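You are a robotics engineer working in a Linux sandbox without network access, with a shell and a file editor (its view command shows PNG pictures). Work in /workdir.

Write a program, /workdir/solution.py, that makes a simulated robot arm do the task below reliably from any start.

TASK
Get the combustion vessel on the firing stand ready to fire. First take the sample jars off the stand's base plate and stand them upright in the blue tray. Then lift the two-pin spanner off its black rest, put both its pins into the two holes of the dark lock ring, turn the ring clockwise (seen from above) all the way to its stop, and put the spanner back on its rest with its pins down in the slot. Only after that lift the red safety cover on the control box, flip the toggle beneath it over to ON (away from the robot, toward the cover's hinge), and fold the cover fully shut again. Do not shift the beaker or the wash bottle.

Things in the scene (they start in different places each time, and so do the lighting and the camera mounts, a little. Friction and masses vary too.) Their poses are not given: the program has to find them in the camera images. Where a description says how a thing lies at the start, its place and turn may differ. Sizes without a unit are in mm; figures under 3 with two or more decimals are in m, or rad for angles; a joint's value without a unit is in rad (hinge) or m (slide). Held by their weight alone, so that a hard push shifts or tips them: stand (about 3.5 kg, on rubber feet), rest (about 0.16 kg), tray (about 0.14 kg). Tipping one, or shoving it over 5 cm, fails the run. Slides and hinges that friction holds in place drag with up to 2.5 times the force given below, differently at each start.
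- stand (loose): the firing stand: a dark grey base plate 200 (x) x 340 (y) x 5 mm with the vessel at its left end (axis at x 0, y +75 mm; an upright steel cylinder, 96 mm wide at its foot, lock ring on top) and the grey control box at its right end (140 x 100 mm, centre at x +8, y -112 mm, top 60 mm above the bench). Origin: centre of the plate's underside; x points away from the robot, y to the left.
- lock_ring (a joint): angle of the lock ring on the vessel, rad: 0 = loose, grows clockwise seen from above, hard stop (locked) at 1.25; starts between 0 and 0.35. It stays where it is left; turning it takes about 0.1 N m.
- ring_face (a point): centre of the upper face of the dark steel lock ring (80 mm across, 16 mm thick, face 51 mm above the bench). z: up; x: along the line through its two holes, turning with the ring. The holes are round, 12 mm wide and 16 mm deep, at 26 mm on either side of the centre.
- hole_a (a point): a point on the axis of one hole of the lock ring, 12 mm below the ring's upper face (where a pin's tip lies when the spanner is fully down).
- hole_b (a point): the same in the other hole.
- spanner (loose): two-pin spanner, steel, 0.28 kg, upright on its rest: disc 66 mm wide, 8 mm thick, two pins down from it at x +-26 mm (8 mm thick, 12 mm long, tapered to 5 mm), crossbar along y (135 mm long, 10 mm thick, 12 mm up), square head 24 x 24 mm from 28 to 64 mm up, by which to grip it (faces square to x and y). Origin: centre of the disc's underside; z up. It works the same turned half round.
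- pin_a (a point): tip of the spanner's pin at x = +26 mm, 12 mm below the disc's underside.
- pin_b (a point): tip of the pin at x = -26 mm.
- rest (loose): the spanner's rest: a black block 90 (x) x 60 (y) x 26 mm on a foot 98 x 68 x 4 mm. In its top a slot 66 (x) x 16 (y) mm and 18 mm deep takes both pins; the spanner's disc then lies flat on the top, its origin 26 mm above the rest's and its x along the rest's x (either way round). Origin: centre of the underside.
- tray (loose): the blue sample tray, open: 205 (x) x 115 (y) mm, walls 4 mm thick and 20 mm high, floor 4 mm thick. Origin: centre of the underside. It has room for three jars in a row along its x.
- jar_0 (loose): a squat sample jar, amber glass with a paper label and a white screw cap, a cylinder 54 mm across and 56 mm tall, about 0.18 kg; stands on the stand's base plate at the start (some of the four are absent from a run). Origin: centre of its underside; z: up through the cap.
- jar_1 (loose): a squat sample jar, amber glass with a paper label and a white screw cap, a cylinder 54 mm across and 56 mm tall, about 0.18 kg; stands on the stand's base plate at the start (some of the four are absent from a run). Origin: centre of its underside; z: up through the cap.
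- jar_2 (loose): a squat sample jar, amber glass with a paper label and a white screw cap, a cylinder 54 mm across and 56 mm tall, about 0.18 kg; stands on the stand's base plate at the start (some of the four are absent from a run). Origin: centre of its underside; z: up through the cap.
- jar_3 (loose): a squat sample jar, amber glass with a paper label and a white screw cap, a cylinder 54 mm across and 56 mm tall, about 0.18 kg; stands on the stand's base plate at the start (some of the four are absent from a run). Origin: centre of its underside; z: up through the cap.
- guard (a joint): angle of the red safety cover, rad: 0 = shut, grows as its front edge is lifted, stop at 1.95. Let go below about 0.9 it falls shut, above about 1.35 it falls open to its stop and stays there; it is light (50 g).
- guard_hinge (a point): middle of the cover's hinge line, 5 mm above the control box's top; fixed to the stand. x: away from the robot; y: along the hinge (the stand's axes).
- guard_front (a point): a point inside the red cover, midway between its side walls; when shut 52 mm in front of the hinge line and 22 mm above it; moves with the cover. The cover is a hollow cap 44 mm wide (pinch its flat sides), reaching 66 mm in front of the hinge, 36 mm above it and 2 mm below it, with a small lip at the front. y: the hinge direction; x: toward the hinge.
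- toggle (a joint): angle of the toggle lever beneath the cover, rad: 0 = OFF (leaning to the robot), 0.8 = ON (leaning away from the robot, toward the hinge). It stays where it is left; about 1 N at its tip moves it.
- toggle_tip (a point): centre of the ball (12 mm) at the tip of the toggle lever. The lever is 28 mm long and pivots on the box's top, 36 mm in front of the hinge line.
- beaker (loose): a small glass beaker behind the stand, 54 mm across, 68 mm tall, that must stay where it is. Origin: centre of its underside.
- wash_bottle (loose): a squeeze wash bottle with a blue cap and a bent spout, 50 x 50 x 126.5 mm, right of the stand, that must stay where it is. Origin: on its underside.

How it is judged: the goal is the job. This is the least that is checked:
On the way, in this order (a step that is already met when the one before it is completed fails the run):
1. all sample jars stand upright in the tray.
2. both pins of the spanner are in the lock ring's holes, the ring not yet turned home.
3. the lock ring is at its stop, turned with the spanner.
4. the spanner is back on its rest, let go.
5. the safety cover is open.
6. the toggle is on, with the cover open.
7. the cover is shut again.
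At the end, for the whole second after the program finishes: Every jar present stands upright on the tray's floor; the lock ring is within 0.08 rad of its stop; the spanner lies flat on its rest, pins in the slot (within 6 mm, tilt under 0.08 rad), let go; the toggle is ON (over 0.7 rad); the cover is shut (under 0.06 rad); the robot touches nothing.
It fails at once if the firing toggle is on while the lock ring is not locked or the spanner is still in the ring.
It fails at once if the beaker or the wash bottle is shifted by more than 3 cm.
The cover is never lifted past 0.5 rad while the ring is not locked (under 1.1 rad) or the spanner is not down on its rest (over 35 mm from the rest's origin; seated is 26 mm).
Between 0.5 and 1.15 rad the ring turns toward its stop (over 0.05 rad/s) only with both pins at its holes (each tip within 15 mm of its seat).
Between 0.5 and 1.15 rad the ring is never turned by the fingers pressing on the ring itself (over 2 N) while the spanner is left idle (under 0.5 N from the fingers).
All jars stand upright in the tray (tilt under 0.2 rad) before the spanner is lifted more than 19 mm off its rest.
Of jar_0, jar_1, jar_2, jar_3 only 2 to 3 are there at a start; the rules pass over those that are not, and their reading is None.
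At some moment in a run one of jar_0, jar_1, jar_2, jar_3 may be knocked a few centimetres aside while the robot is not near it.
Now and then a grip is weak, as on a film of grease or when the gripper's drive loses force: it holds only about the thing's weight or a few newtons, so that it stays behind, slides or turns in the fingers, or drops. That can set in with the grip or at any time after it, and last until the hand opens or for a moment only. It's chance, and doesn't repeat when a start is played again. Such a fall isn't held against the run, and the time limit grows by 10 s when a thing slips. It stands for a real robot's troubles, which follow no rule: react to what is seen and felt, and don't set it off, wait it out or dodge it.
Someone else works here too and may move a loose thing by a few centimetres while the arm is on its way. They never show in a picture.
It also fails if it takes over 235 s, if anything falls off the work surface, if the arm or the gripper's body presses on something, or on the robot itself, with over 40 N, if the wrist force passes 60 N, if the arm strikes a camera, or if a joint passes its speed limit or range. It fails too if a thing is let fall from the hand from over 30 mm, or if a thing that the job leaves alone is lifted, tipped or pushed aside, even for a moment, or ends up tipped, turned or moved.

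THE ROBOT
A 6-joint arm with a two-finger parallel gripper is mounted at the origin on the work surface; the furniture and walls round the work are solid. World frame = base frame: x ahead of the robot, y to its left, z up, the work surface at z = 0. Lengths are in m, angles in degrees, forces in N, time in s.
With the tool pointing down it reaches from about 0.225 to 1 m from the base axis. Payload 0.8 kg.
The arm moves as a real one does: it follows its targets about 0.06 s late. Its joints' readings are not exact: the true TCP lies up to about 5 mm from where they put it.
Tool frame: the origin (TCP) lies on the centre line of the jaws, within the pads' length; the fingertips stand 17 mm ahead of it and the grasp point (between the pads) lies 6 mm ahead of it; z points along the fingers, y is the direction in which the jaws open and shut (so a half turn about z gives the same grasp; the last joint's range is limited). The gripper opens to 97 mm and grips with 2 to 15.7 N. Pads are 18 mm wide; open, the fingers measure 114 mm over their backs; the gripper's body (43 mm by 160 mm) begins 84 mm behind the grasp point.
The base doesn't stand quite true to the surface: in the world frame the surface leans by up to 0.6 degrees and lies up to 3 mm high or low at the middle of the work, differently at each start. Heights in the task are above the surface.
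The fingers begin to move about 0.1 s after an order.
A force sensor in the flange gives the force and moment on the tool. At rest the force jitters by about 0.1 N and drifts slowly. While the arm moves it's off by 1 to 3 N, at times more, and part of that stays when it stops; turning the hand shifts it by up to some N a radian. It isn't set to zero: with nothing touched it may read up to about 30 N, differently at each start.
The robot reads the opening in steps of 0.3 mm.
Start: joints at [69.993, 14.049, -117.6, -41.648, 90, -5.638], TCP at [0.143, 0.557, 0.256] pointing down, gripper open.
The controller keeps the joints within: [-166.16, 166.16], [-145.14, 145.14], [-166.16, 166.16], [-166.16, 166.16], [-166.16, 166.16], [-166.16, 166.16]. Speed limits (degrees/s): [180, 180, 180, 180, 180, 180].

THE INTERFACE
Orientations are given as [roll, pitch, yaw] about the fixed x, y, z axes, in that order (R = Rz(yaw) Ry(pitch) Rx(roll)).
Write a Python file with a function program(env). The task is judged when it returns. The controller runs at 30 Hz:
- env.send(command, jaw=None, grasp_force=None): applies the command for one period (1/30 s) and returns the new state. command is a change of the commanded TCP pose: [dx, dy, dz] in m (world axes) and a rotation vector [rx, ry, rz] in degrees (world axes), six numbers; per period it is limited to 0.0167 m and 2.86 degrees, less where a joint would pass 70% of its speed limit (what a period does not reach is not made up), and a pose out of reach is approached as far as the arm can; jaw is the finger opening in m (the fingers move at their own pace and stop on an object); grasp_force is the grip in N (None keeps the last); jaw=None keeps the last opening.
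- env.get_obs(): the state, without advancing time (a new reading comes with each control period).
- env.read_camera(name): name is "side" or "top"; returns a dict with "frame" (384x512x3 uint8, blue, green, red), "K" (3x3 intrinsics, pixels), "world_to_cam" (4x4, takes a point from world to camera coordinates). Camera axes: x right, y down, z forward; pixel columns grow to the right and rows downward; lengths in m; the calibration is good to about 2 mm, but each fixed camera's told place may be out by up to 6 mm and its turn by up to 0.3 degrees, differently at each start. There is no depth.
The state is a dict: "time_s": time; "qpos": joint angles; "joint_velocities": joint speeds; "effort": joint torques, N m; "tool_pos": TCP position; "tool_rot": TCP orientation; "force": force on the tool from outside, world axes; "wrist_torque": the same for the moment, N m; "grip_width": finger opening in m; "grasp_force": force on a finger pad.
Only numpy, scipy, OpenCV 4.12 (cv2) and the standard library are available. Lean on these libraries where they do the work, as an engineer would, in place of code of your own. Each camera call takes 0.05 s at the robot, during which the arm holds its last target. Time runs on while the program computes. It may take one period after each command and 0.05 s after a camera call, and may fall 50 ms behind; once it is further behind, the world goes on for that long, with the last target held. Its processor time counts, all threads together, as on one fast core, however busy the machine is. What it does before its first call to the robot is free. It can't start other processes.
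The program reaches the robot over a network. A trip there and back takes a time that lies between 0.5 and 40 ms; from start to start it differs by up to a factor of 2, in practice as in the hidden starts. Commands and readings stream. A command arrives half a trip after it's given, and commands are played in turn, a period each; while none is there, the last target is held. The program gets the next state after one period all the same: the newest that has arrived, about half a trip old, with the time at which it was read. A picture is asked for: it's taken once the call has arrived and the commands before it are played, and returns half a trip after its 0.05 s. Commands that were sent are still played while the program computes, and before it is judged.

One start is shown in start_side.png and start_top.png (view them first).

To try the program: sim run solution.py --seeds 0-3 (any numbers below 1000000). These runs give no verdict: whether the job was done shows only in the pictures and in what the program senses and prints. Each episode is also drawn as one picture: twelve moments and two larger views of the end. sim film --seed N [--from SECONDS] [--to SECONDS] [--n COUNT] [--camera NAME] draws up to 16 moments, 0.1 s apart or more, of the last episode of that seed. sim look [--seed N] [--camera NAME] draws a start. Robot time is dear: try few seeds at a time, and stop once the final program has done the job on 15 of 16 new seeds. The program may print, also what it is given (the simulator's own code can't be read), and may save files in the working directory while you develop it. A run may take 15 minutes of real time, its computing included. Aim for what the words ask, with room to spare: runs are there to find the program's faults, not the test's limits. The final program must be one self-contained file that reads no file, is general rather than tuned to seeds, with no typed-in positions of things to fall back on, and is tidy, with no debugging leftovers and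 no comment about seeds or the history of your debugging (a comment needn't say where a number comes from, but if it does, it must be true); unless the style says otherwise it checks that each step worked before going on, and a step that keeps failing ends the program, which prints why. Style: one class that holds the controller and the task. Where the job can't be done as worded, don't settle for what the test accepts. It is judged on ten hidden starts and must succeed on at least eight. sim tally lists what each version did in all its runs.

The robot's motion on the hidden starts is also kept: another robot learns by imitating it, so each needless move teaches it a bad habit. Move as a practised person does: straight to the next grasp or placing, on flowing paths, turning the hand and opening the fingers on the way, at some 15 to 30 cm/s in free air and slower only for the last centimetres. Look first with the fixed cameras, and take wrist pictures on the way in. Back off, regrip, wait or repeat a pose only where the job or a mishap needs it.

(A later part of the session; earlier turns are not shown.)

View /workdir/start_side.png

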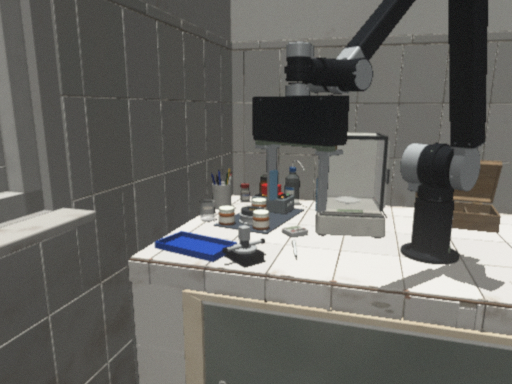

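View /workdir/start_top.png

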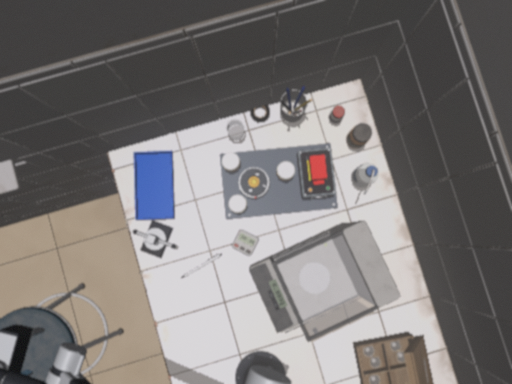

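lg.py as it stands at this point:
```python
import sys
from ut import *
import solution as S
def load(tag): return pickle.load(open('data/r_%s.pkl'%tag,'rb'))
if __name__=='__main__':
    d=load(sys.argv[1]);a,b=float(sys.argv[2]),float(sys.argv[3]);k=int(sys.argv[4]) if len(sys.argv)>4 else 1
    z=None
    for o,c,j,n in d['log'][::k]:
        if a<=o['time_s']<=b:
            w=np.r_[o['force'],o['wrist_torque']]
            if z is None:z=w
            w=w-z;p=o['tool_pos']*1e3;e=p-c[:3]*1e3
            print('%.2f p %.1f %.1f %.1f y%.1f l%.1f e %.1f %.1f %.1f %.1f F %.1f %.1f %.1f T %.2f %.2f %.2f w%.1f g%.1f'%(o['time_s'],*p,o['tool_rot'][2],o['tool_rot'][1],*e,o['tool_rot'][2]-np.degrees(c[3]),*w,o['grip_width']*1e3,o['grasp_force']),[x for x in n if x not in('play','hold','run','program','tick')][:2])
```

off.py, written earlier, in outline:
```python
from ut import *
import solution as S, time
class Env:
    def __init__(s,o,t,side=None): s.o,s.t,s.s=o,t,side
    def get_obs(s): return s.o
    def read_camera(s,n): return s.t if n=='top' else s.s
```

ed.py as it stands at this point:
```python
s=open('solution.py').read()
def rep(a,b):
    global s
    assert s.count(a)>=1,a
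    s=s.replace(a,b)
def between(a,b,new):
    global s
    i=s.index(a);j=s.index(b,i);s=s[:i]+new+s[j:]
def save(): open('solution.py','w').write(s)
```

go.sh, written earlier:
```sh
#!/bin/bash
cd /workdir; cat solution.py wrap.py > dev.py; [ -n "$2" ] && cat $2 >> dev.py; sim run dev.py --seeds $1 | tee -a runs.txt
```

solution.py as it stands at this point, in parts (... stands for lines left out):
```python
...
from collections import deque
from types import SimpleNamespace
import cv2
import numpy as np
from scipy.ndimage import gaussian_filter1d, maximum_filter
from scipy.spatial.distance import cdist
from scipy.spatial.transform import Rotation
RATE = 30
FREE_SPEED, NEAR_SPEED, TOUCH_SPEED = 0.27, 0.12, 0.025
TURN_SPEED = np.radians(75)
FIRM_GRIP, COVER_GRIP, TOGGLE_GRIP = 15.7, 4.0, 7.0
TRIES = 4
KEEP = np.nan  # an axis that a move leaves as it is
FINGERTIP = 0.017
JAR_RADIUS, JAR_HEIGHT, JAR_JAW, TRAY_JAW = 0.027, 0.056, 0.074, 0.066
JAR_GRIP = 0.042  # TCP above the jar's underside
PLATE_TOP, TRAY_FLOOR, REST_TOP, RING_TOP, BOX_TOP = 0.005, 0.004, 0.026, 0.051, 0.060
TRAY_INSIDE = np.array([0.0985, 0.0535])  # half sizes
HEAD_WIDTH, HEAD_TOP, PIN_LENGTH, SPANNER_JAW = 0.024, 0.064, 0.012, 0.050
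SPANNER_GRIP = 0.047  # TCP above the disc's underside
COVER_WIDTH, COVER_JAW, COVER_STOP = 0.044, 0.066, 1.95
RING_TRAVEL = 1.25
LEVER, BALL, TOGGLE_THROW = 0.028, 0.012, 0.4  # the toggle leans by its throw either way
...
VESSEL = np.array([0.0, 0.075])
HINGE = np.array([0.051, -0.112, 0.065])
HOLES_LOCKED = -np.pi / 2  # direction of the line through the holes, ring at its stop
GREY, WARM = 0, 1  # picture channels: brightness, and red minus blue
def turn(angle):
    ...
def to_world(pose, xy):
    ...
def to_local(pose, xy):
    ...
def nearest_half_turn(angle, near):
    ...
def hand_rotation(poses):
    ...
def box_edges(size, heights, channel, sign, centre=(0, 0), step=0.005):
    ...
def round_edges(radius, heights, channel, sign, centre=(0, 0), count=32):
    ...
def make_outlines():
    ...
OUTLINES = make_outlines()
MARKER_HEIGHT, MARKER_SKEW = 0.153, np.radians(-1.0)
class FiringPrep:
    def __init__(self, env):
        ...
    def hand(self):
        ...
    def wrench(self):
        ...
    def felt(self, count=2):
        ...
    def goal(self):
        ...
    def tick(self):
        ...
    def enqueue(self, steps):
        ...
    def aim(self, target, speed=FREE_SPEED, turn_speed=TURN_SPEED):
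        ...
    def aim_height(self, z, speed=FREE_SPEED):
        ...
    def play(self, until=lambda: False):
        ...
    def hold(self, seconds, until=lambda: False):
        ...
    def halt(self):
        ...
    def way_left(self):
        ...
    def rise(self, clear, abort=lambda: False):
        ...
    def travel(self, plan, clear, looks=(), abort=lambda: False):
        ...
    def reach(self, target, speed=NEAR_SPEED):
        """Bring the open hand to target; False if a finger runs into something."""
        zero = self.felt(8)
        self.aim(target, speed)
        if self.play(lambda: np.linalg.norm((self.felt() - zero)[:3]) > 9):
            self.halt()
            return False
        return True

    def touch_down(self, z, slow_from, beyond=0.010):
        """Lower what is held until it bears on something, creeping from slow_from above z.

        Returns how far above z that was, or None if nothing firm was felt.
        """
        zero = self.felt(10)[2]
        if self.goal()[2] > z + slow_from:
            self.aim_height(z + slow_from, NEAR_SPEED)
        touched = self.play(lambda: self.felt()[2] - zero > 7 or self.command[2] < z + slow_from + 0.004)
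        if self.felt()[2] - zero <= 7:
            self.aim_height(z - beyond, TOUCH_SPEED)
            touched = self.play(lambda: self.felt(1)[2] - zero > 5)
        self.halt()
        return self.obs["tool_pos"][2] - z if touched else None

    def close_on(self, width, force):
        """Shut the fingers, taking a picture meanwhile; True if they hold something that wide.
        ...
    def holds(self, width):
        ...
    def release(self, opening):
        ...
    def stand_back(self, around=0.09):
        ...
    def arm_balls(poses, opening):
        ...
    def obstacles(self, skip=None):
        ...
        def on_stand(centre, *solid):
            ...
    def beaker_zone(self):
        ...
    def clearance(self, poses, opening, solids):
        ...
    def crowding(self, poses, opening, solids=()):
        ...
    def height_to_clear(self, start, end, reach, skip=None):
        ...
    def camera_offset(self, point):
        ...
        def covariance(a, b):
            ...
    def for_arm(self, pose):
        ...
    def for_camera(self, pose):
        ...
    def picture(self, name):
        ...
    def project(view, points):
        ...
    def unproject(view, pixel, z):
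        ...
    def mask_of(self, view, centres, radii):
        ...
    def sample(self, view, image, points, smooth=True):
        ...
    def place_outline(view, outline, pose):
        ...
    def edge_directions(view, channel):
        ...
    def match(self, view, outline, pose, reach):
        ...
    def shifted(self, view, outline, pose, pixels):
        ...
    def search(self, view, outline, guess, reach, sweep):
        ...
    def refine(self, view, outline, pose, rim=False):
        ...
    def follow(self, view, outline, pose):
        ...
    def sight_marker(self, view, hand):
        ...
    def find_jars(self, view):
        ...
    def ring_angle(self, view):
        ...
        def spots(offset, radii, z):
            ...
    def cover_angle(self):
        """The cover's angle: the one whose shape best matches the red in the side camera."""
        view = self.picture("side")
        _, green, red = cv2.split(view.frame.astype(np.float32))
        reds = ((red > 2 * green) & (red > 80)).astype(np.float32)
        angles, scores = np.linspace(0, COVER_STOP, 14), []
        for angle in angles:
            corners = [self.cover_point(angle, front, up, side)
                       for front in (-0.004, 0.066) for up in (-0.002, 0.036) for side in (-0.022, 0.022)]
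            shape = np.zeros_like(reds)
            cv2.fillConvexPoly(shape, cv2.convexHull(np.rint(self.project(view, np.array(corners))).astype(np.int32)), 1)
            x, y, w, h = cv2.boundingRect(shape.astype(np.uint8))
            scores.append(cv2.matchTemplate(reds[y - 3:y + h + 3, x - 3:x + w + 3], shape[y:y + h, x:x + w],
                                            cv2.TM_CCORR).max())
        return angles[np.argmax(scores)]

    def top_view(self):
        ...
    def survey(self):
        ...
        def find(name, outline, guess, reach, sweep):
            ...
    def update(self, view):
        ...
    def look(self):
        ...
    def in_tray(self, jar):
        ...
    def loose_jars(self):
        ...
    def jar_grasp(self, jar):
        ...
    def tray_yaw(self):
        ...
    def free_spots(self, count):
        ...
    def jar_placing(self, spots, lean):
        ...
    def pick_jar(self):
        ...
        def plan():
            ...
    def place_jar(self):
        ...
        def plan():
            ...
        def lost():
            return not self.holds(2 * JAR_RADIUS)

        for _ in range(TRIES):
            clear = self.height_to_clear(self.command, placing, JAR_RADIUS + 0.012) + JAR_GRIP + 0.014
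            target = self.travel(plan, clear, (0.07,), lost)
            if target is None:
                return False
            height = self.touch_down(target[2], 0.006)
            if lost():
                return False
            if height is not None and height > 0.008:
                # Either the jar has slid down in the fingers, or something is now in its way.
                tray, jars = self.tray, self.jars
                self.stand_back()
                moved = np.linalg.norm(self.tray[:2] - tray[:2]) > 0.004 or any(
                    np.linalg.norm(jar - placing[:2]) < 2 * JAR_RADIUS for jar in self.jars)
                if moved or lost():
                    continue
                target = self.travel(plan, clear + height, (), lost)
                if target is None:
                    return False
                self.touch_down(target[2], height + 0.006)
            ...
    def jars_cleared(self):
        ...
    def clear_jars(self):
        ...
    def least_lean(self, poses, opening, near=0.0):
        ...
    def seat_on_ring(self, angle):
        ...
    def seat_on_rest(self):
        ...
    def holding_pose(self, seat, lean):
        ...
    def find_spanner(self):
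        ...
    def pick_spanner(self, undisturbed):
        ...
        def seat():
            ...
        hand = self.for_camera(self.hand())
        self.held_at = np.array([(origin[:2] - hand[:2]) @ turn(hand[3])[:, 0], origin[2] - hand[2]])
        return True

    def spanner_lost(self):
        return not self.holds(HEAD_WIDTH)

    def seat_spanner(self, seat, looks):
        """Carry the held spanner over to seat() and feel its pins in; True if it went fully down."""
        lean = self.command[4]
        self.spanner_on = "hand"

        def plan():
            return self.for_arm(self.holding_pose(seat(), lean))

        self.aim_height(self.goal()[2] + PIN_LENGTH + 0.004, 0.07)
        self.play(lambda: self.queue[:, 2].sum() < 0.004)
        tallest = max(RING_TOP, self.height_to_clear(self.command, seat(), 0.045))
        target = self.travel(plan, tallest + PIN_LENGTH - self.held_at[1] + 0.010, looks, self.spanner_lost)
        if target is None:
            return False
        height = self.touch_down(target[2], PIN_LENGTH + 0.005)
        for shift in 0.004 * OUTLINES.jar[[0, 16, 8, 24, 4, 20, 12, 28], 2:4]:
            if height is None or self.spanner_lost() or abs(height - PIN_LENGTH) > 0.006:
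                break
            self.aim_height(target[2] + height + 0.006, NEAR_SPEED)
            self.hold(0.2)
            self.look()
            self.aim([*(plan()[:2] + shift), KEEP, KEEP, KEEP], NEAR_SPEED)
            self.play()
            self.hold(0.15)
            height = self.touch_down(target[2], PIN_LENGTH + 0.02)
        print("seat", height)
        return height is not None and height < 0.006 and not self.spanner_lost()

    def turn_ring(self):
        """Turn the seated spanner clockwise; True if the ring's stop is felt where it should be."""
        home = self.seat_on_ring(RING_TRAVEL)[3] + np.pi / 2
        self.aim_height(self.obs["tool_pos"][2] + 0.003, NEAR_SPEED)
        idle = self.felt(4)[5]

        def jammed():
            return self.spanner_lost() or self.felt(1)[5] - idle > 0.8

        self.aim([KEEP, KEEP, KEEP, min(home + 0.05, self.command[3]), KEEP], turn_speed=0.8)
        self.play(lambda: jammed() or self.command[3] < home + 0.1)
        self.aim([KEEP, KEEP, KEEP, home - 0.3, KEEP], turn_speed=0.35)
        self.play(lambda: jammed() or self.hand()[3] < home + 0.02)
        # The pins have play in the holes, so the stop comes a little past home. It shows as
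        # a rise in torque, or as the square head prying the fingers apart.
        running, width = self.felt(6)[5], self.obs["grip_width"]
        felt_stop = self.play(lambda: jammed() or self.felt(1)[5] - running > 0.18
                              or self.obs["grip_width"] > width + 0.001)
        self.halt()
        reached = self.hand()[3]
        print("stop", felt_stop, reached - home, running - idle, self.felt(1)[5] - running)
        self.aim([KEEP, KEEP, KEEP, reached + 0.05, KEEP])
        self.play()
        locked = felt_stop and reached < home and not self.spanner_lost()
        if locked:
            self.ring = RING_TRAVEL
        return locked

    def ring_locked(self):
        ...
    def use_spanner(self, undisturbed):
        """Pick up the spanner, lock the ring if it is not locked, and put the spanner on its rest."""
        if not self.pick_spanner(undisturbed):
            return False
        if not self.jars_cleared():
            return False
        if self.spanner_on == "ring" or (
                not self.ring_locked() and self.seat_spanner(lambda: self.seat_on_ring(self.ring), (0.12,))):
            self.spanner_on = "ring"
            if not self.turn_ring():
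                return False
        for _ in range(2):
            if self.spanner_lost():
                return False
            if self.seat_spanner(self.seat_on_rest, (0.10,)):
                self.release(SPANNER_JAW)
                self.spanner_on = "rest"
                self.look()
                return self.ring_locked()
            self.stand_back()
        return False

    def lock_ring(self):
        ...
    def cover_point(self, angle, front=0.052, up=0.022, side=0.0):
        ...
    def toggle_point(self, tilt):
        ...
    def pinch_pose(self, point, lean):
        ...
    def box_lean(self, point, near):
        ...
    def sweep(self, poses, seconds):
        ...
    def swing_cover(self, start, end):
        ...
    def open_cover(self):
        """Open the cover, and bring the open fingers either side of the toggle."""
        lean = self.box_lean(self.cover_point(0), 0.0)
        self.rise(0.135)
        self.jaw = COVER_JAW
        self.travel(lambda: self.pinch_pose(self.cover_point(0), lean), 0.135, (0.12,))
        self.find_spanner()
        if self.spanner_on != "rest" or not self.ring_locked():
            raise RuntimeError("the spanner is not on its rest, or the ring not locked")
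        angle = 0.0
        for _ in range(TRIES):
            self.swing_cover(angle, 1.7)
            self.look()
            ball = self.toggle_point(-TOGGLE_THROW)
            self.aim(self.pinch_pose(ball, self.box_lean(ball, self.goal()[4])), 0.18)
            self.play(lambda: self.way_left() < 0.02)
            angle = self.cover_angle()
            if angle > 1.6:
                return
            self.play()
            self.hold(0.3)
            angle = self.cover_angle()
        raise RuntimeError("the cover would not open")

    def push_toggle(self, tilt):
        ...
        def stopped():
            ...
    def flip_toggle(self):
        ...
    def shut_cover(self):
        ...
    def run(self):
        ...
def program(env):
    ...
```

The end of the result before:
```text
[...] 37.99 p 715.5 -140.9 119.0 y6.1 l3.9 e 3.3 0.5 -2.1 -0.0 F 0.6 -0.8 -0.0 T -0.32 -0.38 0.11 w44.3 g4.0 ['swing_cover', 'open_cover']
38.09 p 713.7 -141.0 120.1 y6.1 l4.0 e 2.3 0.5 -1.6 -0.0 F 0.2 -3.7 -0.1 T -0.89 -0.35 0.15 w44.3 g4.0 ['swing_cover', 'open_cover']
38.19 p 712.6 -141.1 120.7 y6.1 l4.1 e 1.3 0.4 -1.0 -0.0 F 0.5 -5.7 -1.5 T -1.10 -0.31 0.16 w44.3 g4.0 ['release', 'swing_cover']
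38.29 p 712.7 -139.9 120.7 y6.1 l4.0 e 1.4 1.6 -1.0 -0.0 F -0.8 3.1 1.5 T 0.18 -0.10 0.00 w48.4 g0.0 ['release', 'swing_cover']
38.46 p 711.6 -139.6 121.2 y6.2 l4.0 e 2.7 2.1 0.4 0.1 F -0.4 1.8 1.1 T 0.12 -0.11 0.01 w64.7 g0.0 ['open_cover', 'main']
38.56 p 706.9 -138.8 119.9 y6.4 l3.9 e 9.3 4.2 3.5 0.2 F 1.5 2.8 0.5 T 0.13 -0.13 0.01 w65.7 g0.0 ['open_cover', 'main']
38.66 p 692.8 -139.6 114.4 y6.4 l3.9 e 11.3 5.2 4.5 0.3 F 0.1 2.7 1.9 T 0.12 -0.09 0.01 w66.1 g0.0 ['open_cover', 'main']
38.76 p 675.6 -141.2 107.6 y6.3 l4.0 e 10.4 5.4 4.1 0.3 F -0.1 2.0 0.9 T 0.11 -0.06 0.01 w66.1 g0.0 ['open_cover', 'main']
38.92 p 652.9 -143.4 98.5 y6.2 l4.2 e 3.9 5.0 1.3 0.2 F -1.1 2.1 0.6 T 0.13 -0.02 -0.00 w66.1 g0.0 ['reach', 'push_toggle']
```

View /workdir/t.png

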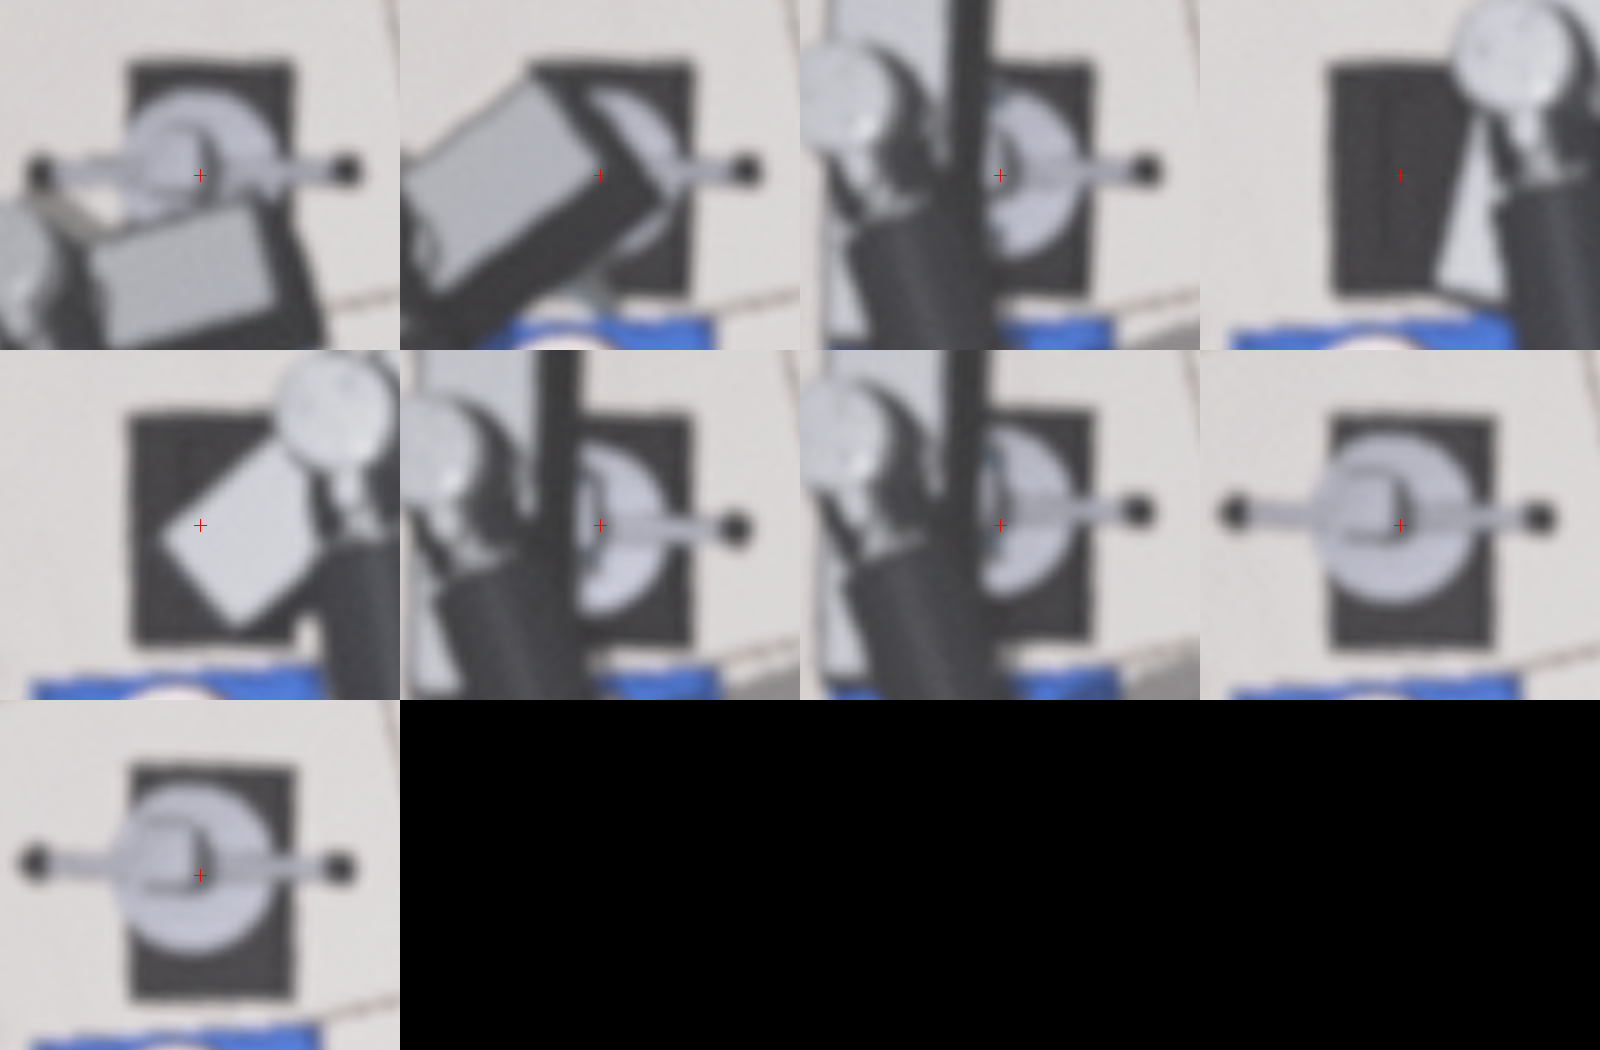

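```bash
cd /workdir; cat > a11.py <<'E'
from lg import *
from off import Env
L=[]
for f in sorted(glob.glob('data/r_*'))[1:]:
    d=pickle.load(open(f,'rb'));out=[]
    for p in d['pics']:
        if 'stand' in p: st=p['stand']
        if p['name']=='side':
            r=S.FiringPrep(Env(p['obs'],None,p['cam']));r.stand=st;a=r.cover_angle();out.append(round(float(a),2))
            if len(out)==1:
                v=r.picture('side');u=r.project(v,r.cover_point(1.0,.02,0)).astype(int);im=cv2.resize(v.frame[u[1]-25:u[1]+15,u[0]-25:u[0]+25],None,fx=8,fy=8,interpolation=cv2.INTER_NEAREST);cv2.putText(im,'%.2f'%a,(5,20),0,.7,(0,255,0),2);L.append(im)
    print(f,out)
cv2.imwrite('t.png',grid(L[:20],4))
E
python3 a11.py
```

View /workdir/t.png

```text
data/r_219556909.pkl [1.95, 0.0, 0.0]
data/r_219557297.pkl [1.8, 0.0, 0.0]
data/r_219557541.pkl [1.65, 0.0, 0.0]
data/r_219557936.pkl [1.65, 0.0, 0.0]
data/r_219822403.pkl [1.8, 0.0, 0.0]
data/r_219822436.pkl [1.95, 0.0, 0.0]
data/r_219822581.pkl [1.65, 0.0, 0.0]
data/r_219823107.pkl [1.65, 0.0, 0.0]
data/r_219907028.pkl [1.5, 1.8, 1.65, 0.0, 0.0]
data/r_219923866.pkl [1.65, 0.0, 0.0]
data/r_219925862.pkl [1.95, 0.0, 0.0]
data/r_219925942.pkl [1.65, 0.0, 0.0]
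```

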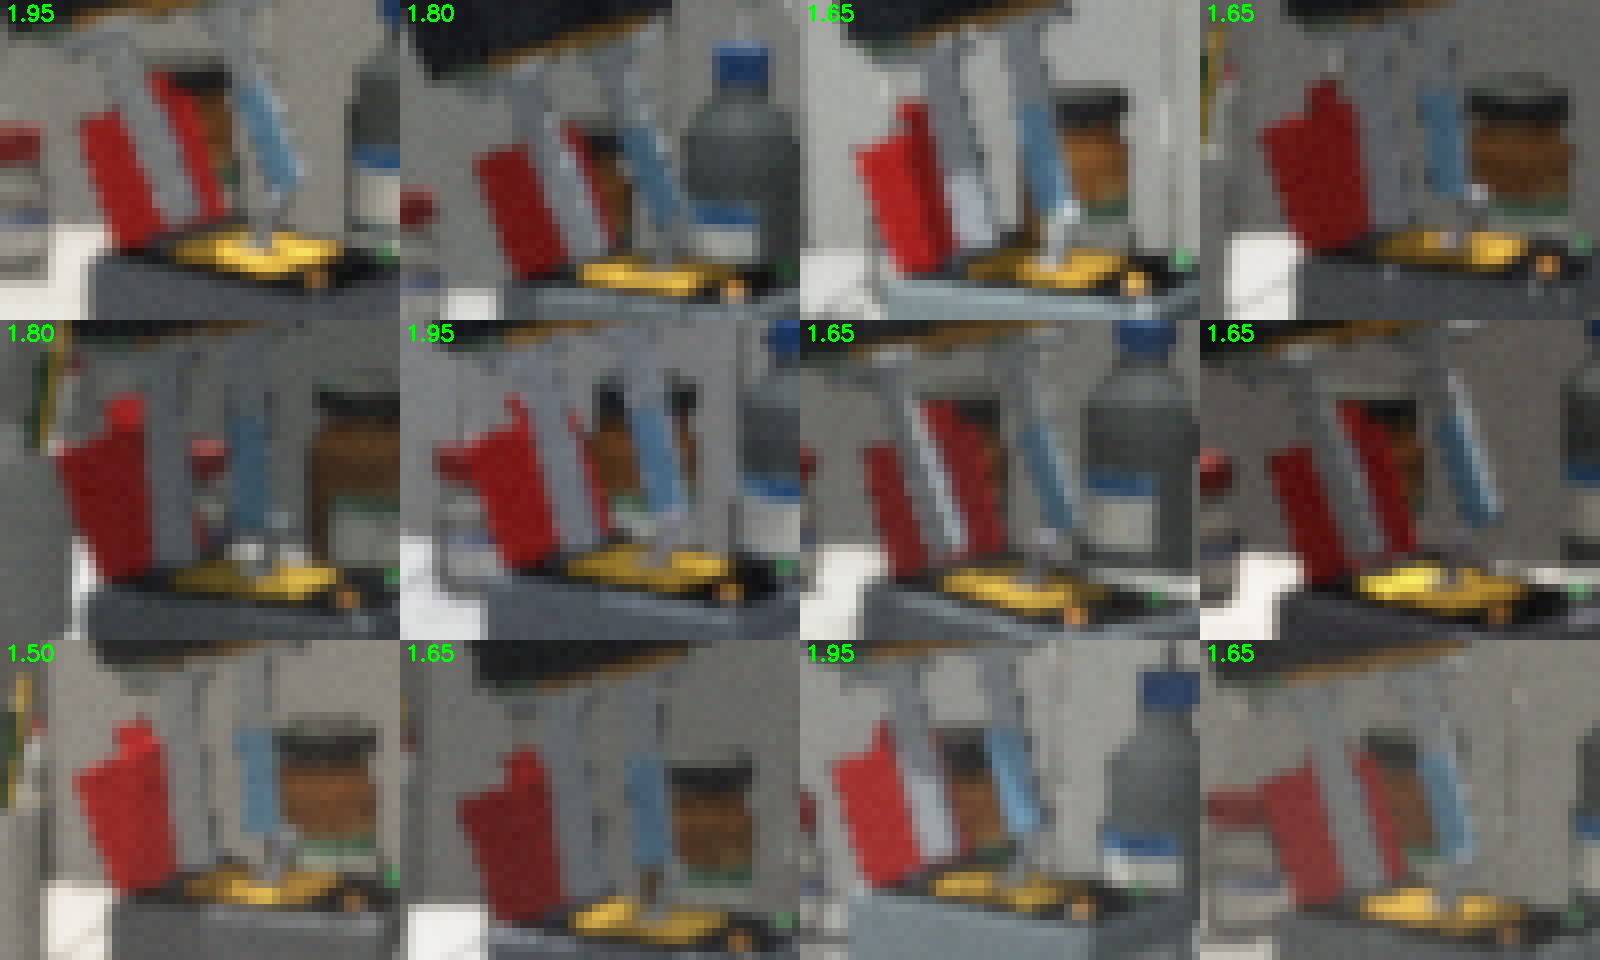

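```bash
cd /workdir; python3 - <<'E'
from ed import *
rep("""        _, green, red = cv2.split(view.frame.astype(np.float32))
        reds = ((red > 2 * green) & (red > 80)).astype(np.float32)
""","""        blue, green, red = cv2.split(view.frame.astype(np.float32))
        reds = np.maximum(0, (red - green - 2 * abs(green - blue)) / (red + 20))
""")
rep("if angle > 1.6:","if angle > 1.3:")
rep("def touch_down(self, z, slow_from, beyond=0.010):","def touch_down(self, z, slow_from, force):")
between("        zero = self.felt(10)[2]","        self.halt()\n        return self.obs","""        zero = self.felt(10)[2]

        def bearing():
            return self.felt()[2] - zero > force

        if self.goal()[2] > z + slow_from:
            self.aim_height(z + slow_from, NEAR_SPEED)
        self.play(lambda: self.felt()[2] - zero > force + 3 or self.command[2] < z + slow_from + 0.004)
        if self.felt()[2] - zero <= force + 3:
            self.aim_height(z - 0.014, TOUCH_SPEED)
        touched = self.play(bearing)
""")
rep("self.touch_down(target[2], 0.006)","self.touch_down(target[2], 0.006, 4)")
rep("self.touch_down(target[2], height + 0.006)","self.touch_down(target[2], height + 0.006, 4)")
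rep("PIN_LENGTH + 0.005)","PIN_LENGTH + 0.005, 8)")
rep("PIN_LENGTH + 0.02)","PIN_LENGTH + 0.02, 8)")
between("        idle = self.felt(4)[5]","        self.halt()\n        reached","""        width, record = self.obs["grip_width"], []

        def blocked():
            # The torque reading drifts as the hand turns, so it is held against its own trend.
            yaw, torque = self.hand()[3], self.felt(1)[5]
            record.append((yaw, torque))
            past = np.array([row for row in record if 0.06 < row[0] - yaw < 0.4])
            rise = torque - np.polyval(np.polyfit(*past.T, 1), yaw) if len(past) > 6 else 0.0
            pried = self.obs["grip_width"] - width
            near = yaw < home + 0.02
            return self.spanner_lost() or rise > (0.17 if near else 0.6) or (near and pried > 0.0012)

        self.aim([KEEP, KEEP, KEEP, min(home + 0.05, self.command[3]), KEEP], turn_speed=0.8)
        felt_stop = self.play(lambda: blocked() or self.command[3] < home + 0.1) and self.command[3] >= home + 0.1
        if not felt_stop:
            self.aim([KEEP, KEEP, KEEP, home - 0.3, KEEP], turn_speed=0.35)
            felt_stop = self.play(blocked)
""")
rep(", running - idle, self.felt(1)[5] - running)",")")
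save()
E
python3 a11.py | cut -d' ' -f2- | tr '\n' ' '
cat > inj1.py <<'E'

_st = dict(n=0, t=None, done=set())
def _inject(s, jaw, force, names):
    o = s.r.obs; t = o['time_s']
    if _st['t'] is not None and t < _st['t'] + 0.35: return _st['w'], force
    rng = _st.setdefault('rng', np.random.default_rng(int(abs(o['force'][0]) * 1000)))
    for key, name, w in (('jar', 'place_jar', .059), ('sp', 'seat_spanner', .028)):
        if key in MODES and name in names and 'travel' in names and key not in _st['done']:
            k = _st.setdefault(key, [rng.uniform(0.2, 0.9), 0])
            left = np.linalg.norm(s.r.queue.sum(0)[:2]); k[1] = max(k[1], left)
            if k[1] > .05 and left < k[0] * k[1]:
                _st['done'].add(key); _st['t'] = t; _st['w'] = w; print('DROP', key, round(t, 1), o['tool_pos'].round(3)); return w, force
    return jaw, force
E
(cat inj1.py; echo "MODES=('jar',)") > i_jar.py; (cat inj1.py; echo "MODES=('sp',)") > i_sp.py
./go.sh 20-23 i_jar.py | grep -v drawn; ./go.sh 24-27 i_sp.py | grep -v drawn
```

```text
[1.95, 0.0, 0.0] [1.8, 0.0, 0.0] [1.65, 0.0, 0.0] [1.65, 0.0, 0.0] [1.8, 0.0, 0.0] [1.95, 0.0, 0.0] [1.65, 0.0, 0.0] [1.95, 0.0, 0.0] [1.5, 1.95, 1.65, 0.0, 0.0] [1.95, 0.0, 0.0] [1.95, 0.0, 0.0] [1.8, 0.0, 0.0] seed 20: ran (21.35 s, 0.31 s of it while the program computed)
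  peaks (forces smoothed over 0.04 s; joint_speed as a share of its limit): {'wrist_N': 13.02, 'joint_speed': 0.22}; upsets: ['tray was moved 26 mm at 1.7 s']
  printed:
    DROP jar 4.8 [0.522 0.162 0.106]
    Stopped: a jar could not be brought to the tray
    log 220236839
seed 21: ran (23.02 s, 0.29 s of it while the program computed)
  peaks (forces smoothed over 0.04 s; joint_speed as a share of its limit): {'wrist_N': 18.69, 'joint_speed': 0.25}
  printed:
    DROP jar 4.5 [0.51  0.082 0.105]
    Stopped: a jar could not be brought to the tray
    log 220236289
seed 22: ran (20.37 s, 0.26 s of it while the program computed)
  peaks (forces smoothed over 0.04 s; joint_speed as a share of its limit): {'wrist_N': 28.6, 'joint_speed': 0.21}
  printed:
    DROP jar 4.9 [0.521 0.177 0.092]
    Stopped: a jar could not be brought to the tray
    log 220236524
seed 23: ran (18.31 s, 0.23 s of it while the program computed)
  peaks (forces smoothed over 0.04 s; joint_speed as a share of its limit): {'wrist_N': 3.33, 'joint_speed': 0.33}; upsets: ['tray was moved 27 mm at 1.5 s']
  printed:
    DROP jar 4.7 [0.522 0.171 0.092]
    Stopped: a jar could not be brought to the tray
    log 220236490
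4 run
seed 24: ran (20.62 s, 0.5 s of it while the program computed)
  peaks (forces smoothed over 0.04 s; joint_speed as a share of its limit): {'wrist_N': 13.62, 'joint_speed': 0.47}; upsets: ['tray was moved 35 mm at 1.3 s']
  printed:
    DROP sp 17.2 [0.574 0.265 0.134]
    Stopped: the spanner is lost
    log 220349647
seed 25: ran (26.56 s, 0.33 s of it while the program computed)
  peaks (forces smoothed over 0.04 s; joint_speed as a share of its limit): {'wrist_N': 18.65, 'joint_speed': 0.42}
  printed:
    DROP sp 23.1 [0.574 0.201 0.132]
    Stopped: the spanner is lost
    log 220349757
seed 26: ran (20.32 s, 0.47 s of it while the program computed)
  peaks (forces smoothed over 0.04 s; joint_speed as a share of its limit): {'wrist_N': 14.35, 'joint_speed': 0.38}
  printed:
    DROP sp 17.1 [0.487 0.179 0.136]
    Stopped: the spanner is lost
    log 220349544
seed 27: ran (19.52 s, 0.19 s of it while the program computed)
  peaks (forces smoothed over 0.04 s; joint_speed as a share of its limit): {'wrist_N': 9.08, 'joint_speed': 0.37}; upsets: ['tray was moved 32 mm at 1.6 s']
  printed:
    DROP sp 16.0 [0.528 0.116 0.146]
    Stopped: the spanner is lost
    log 220350219
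4 run
```

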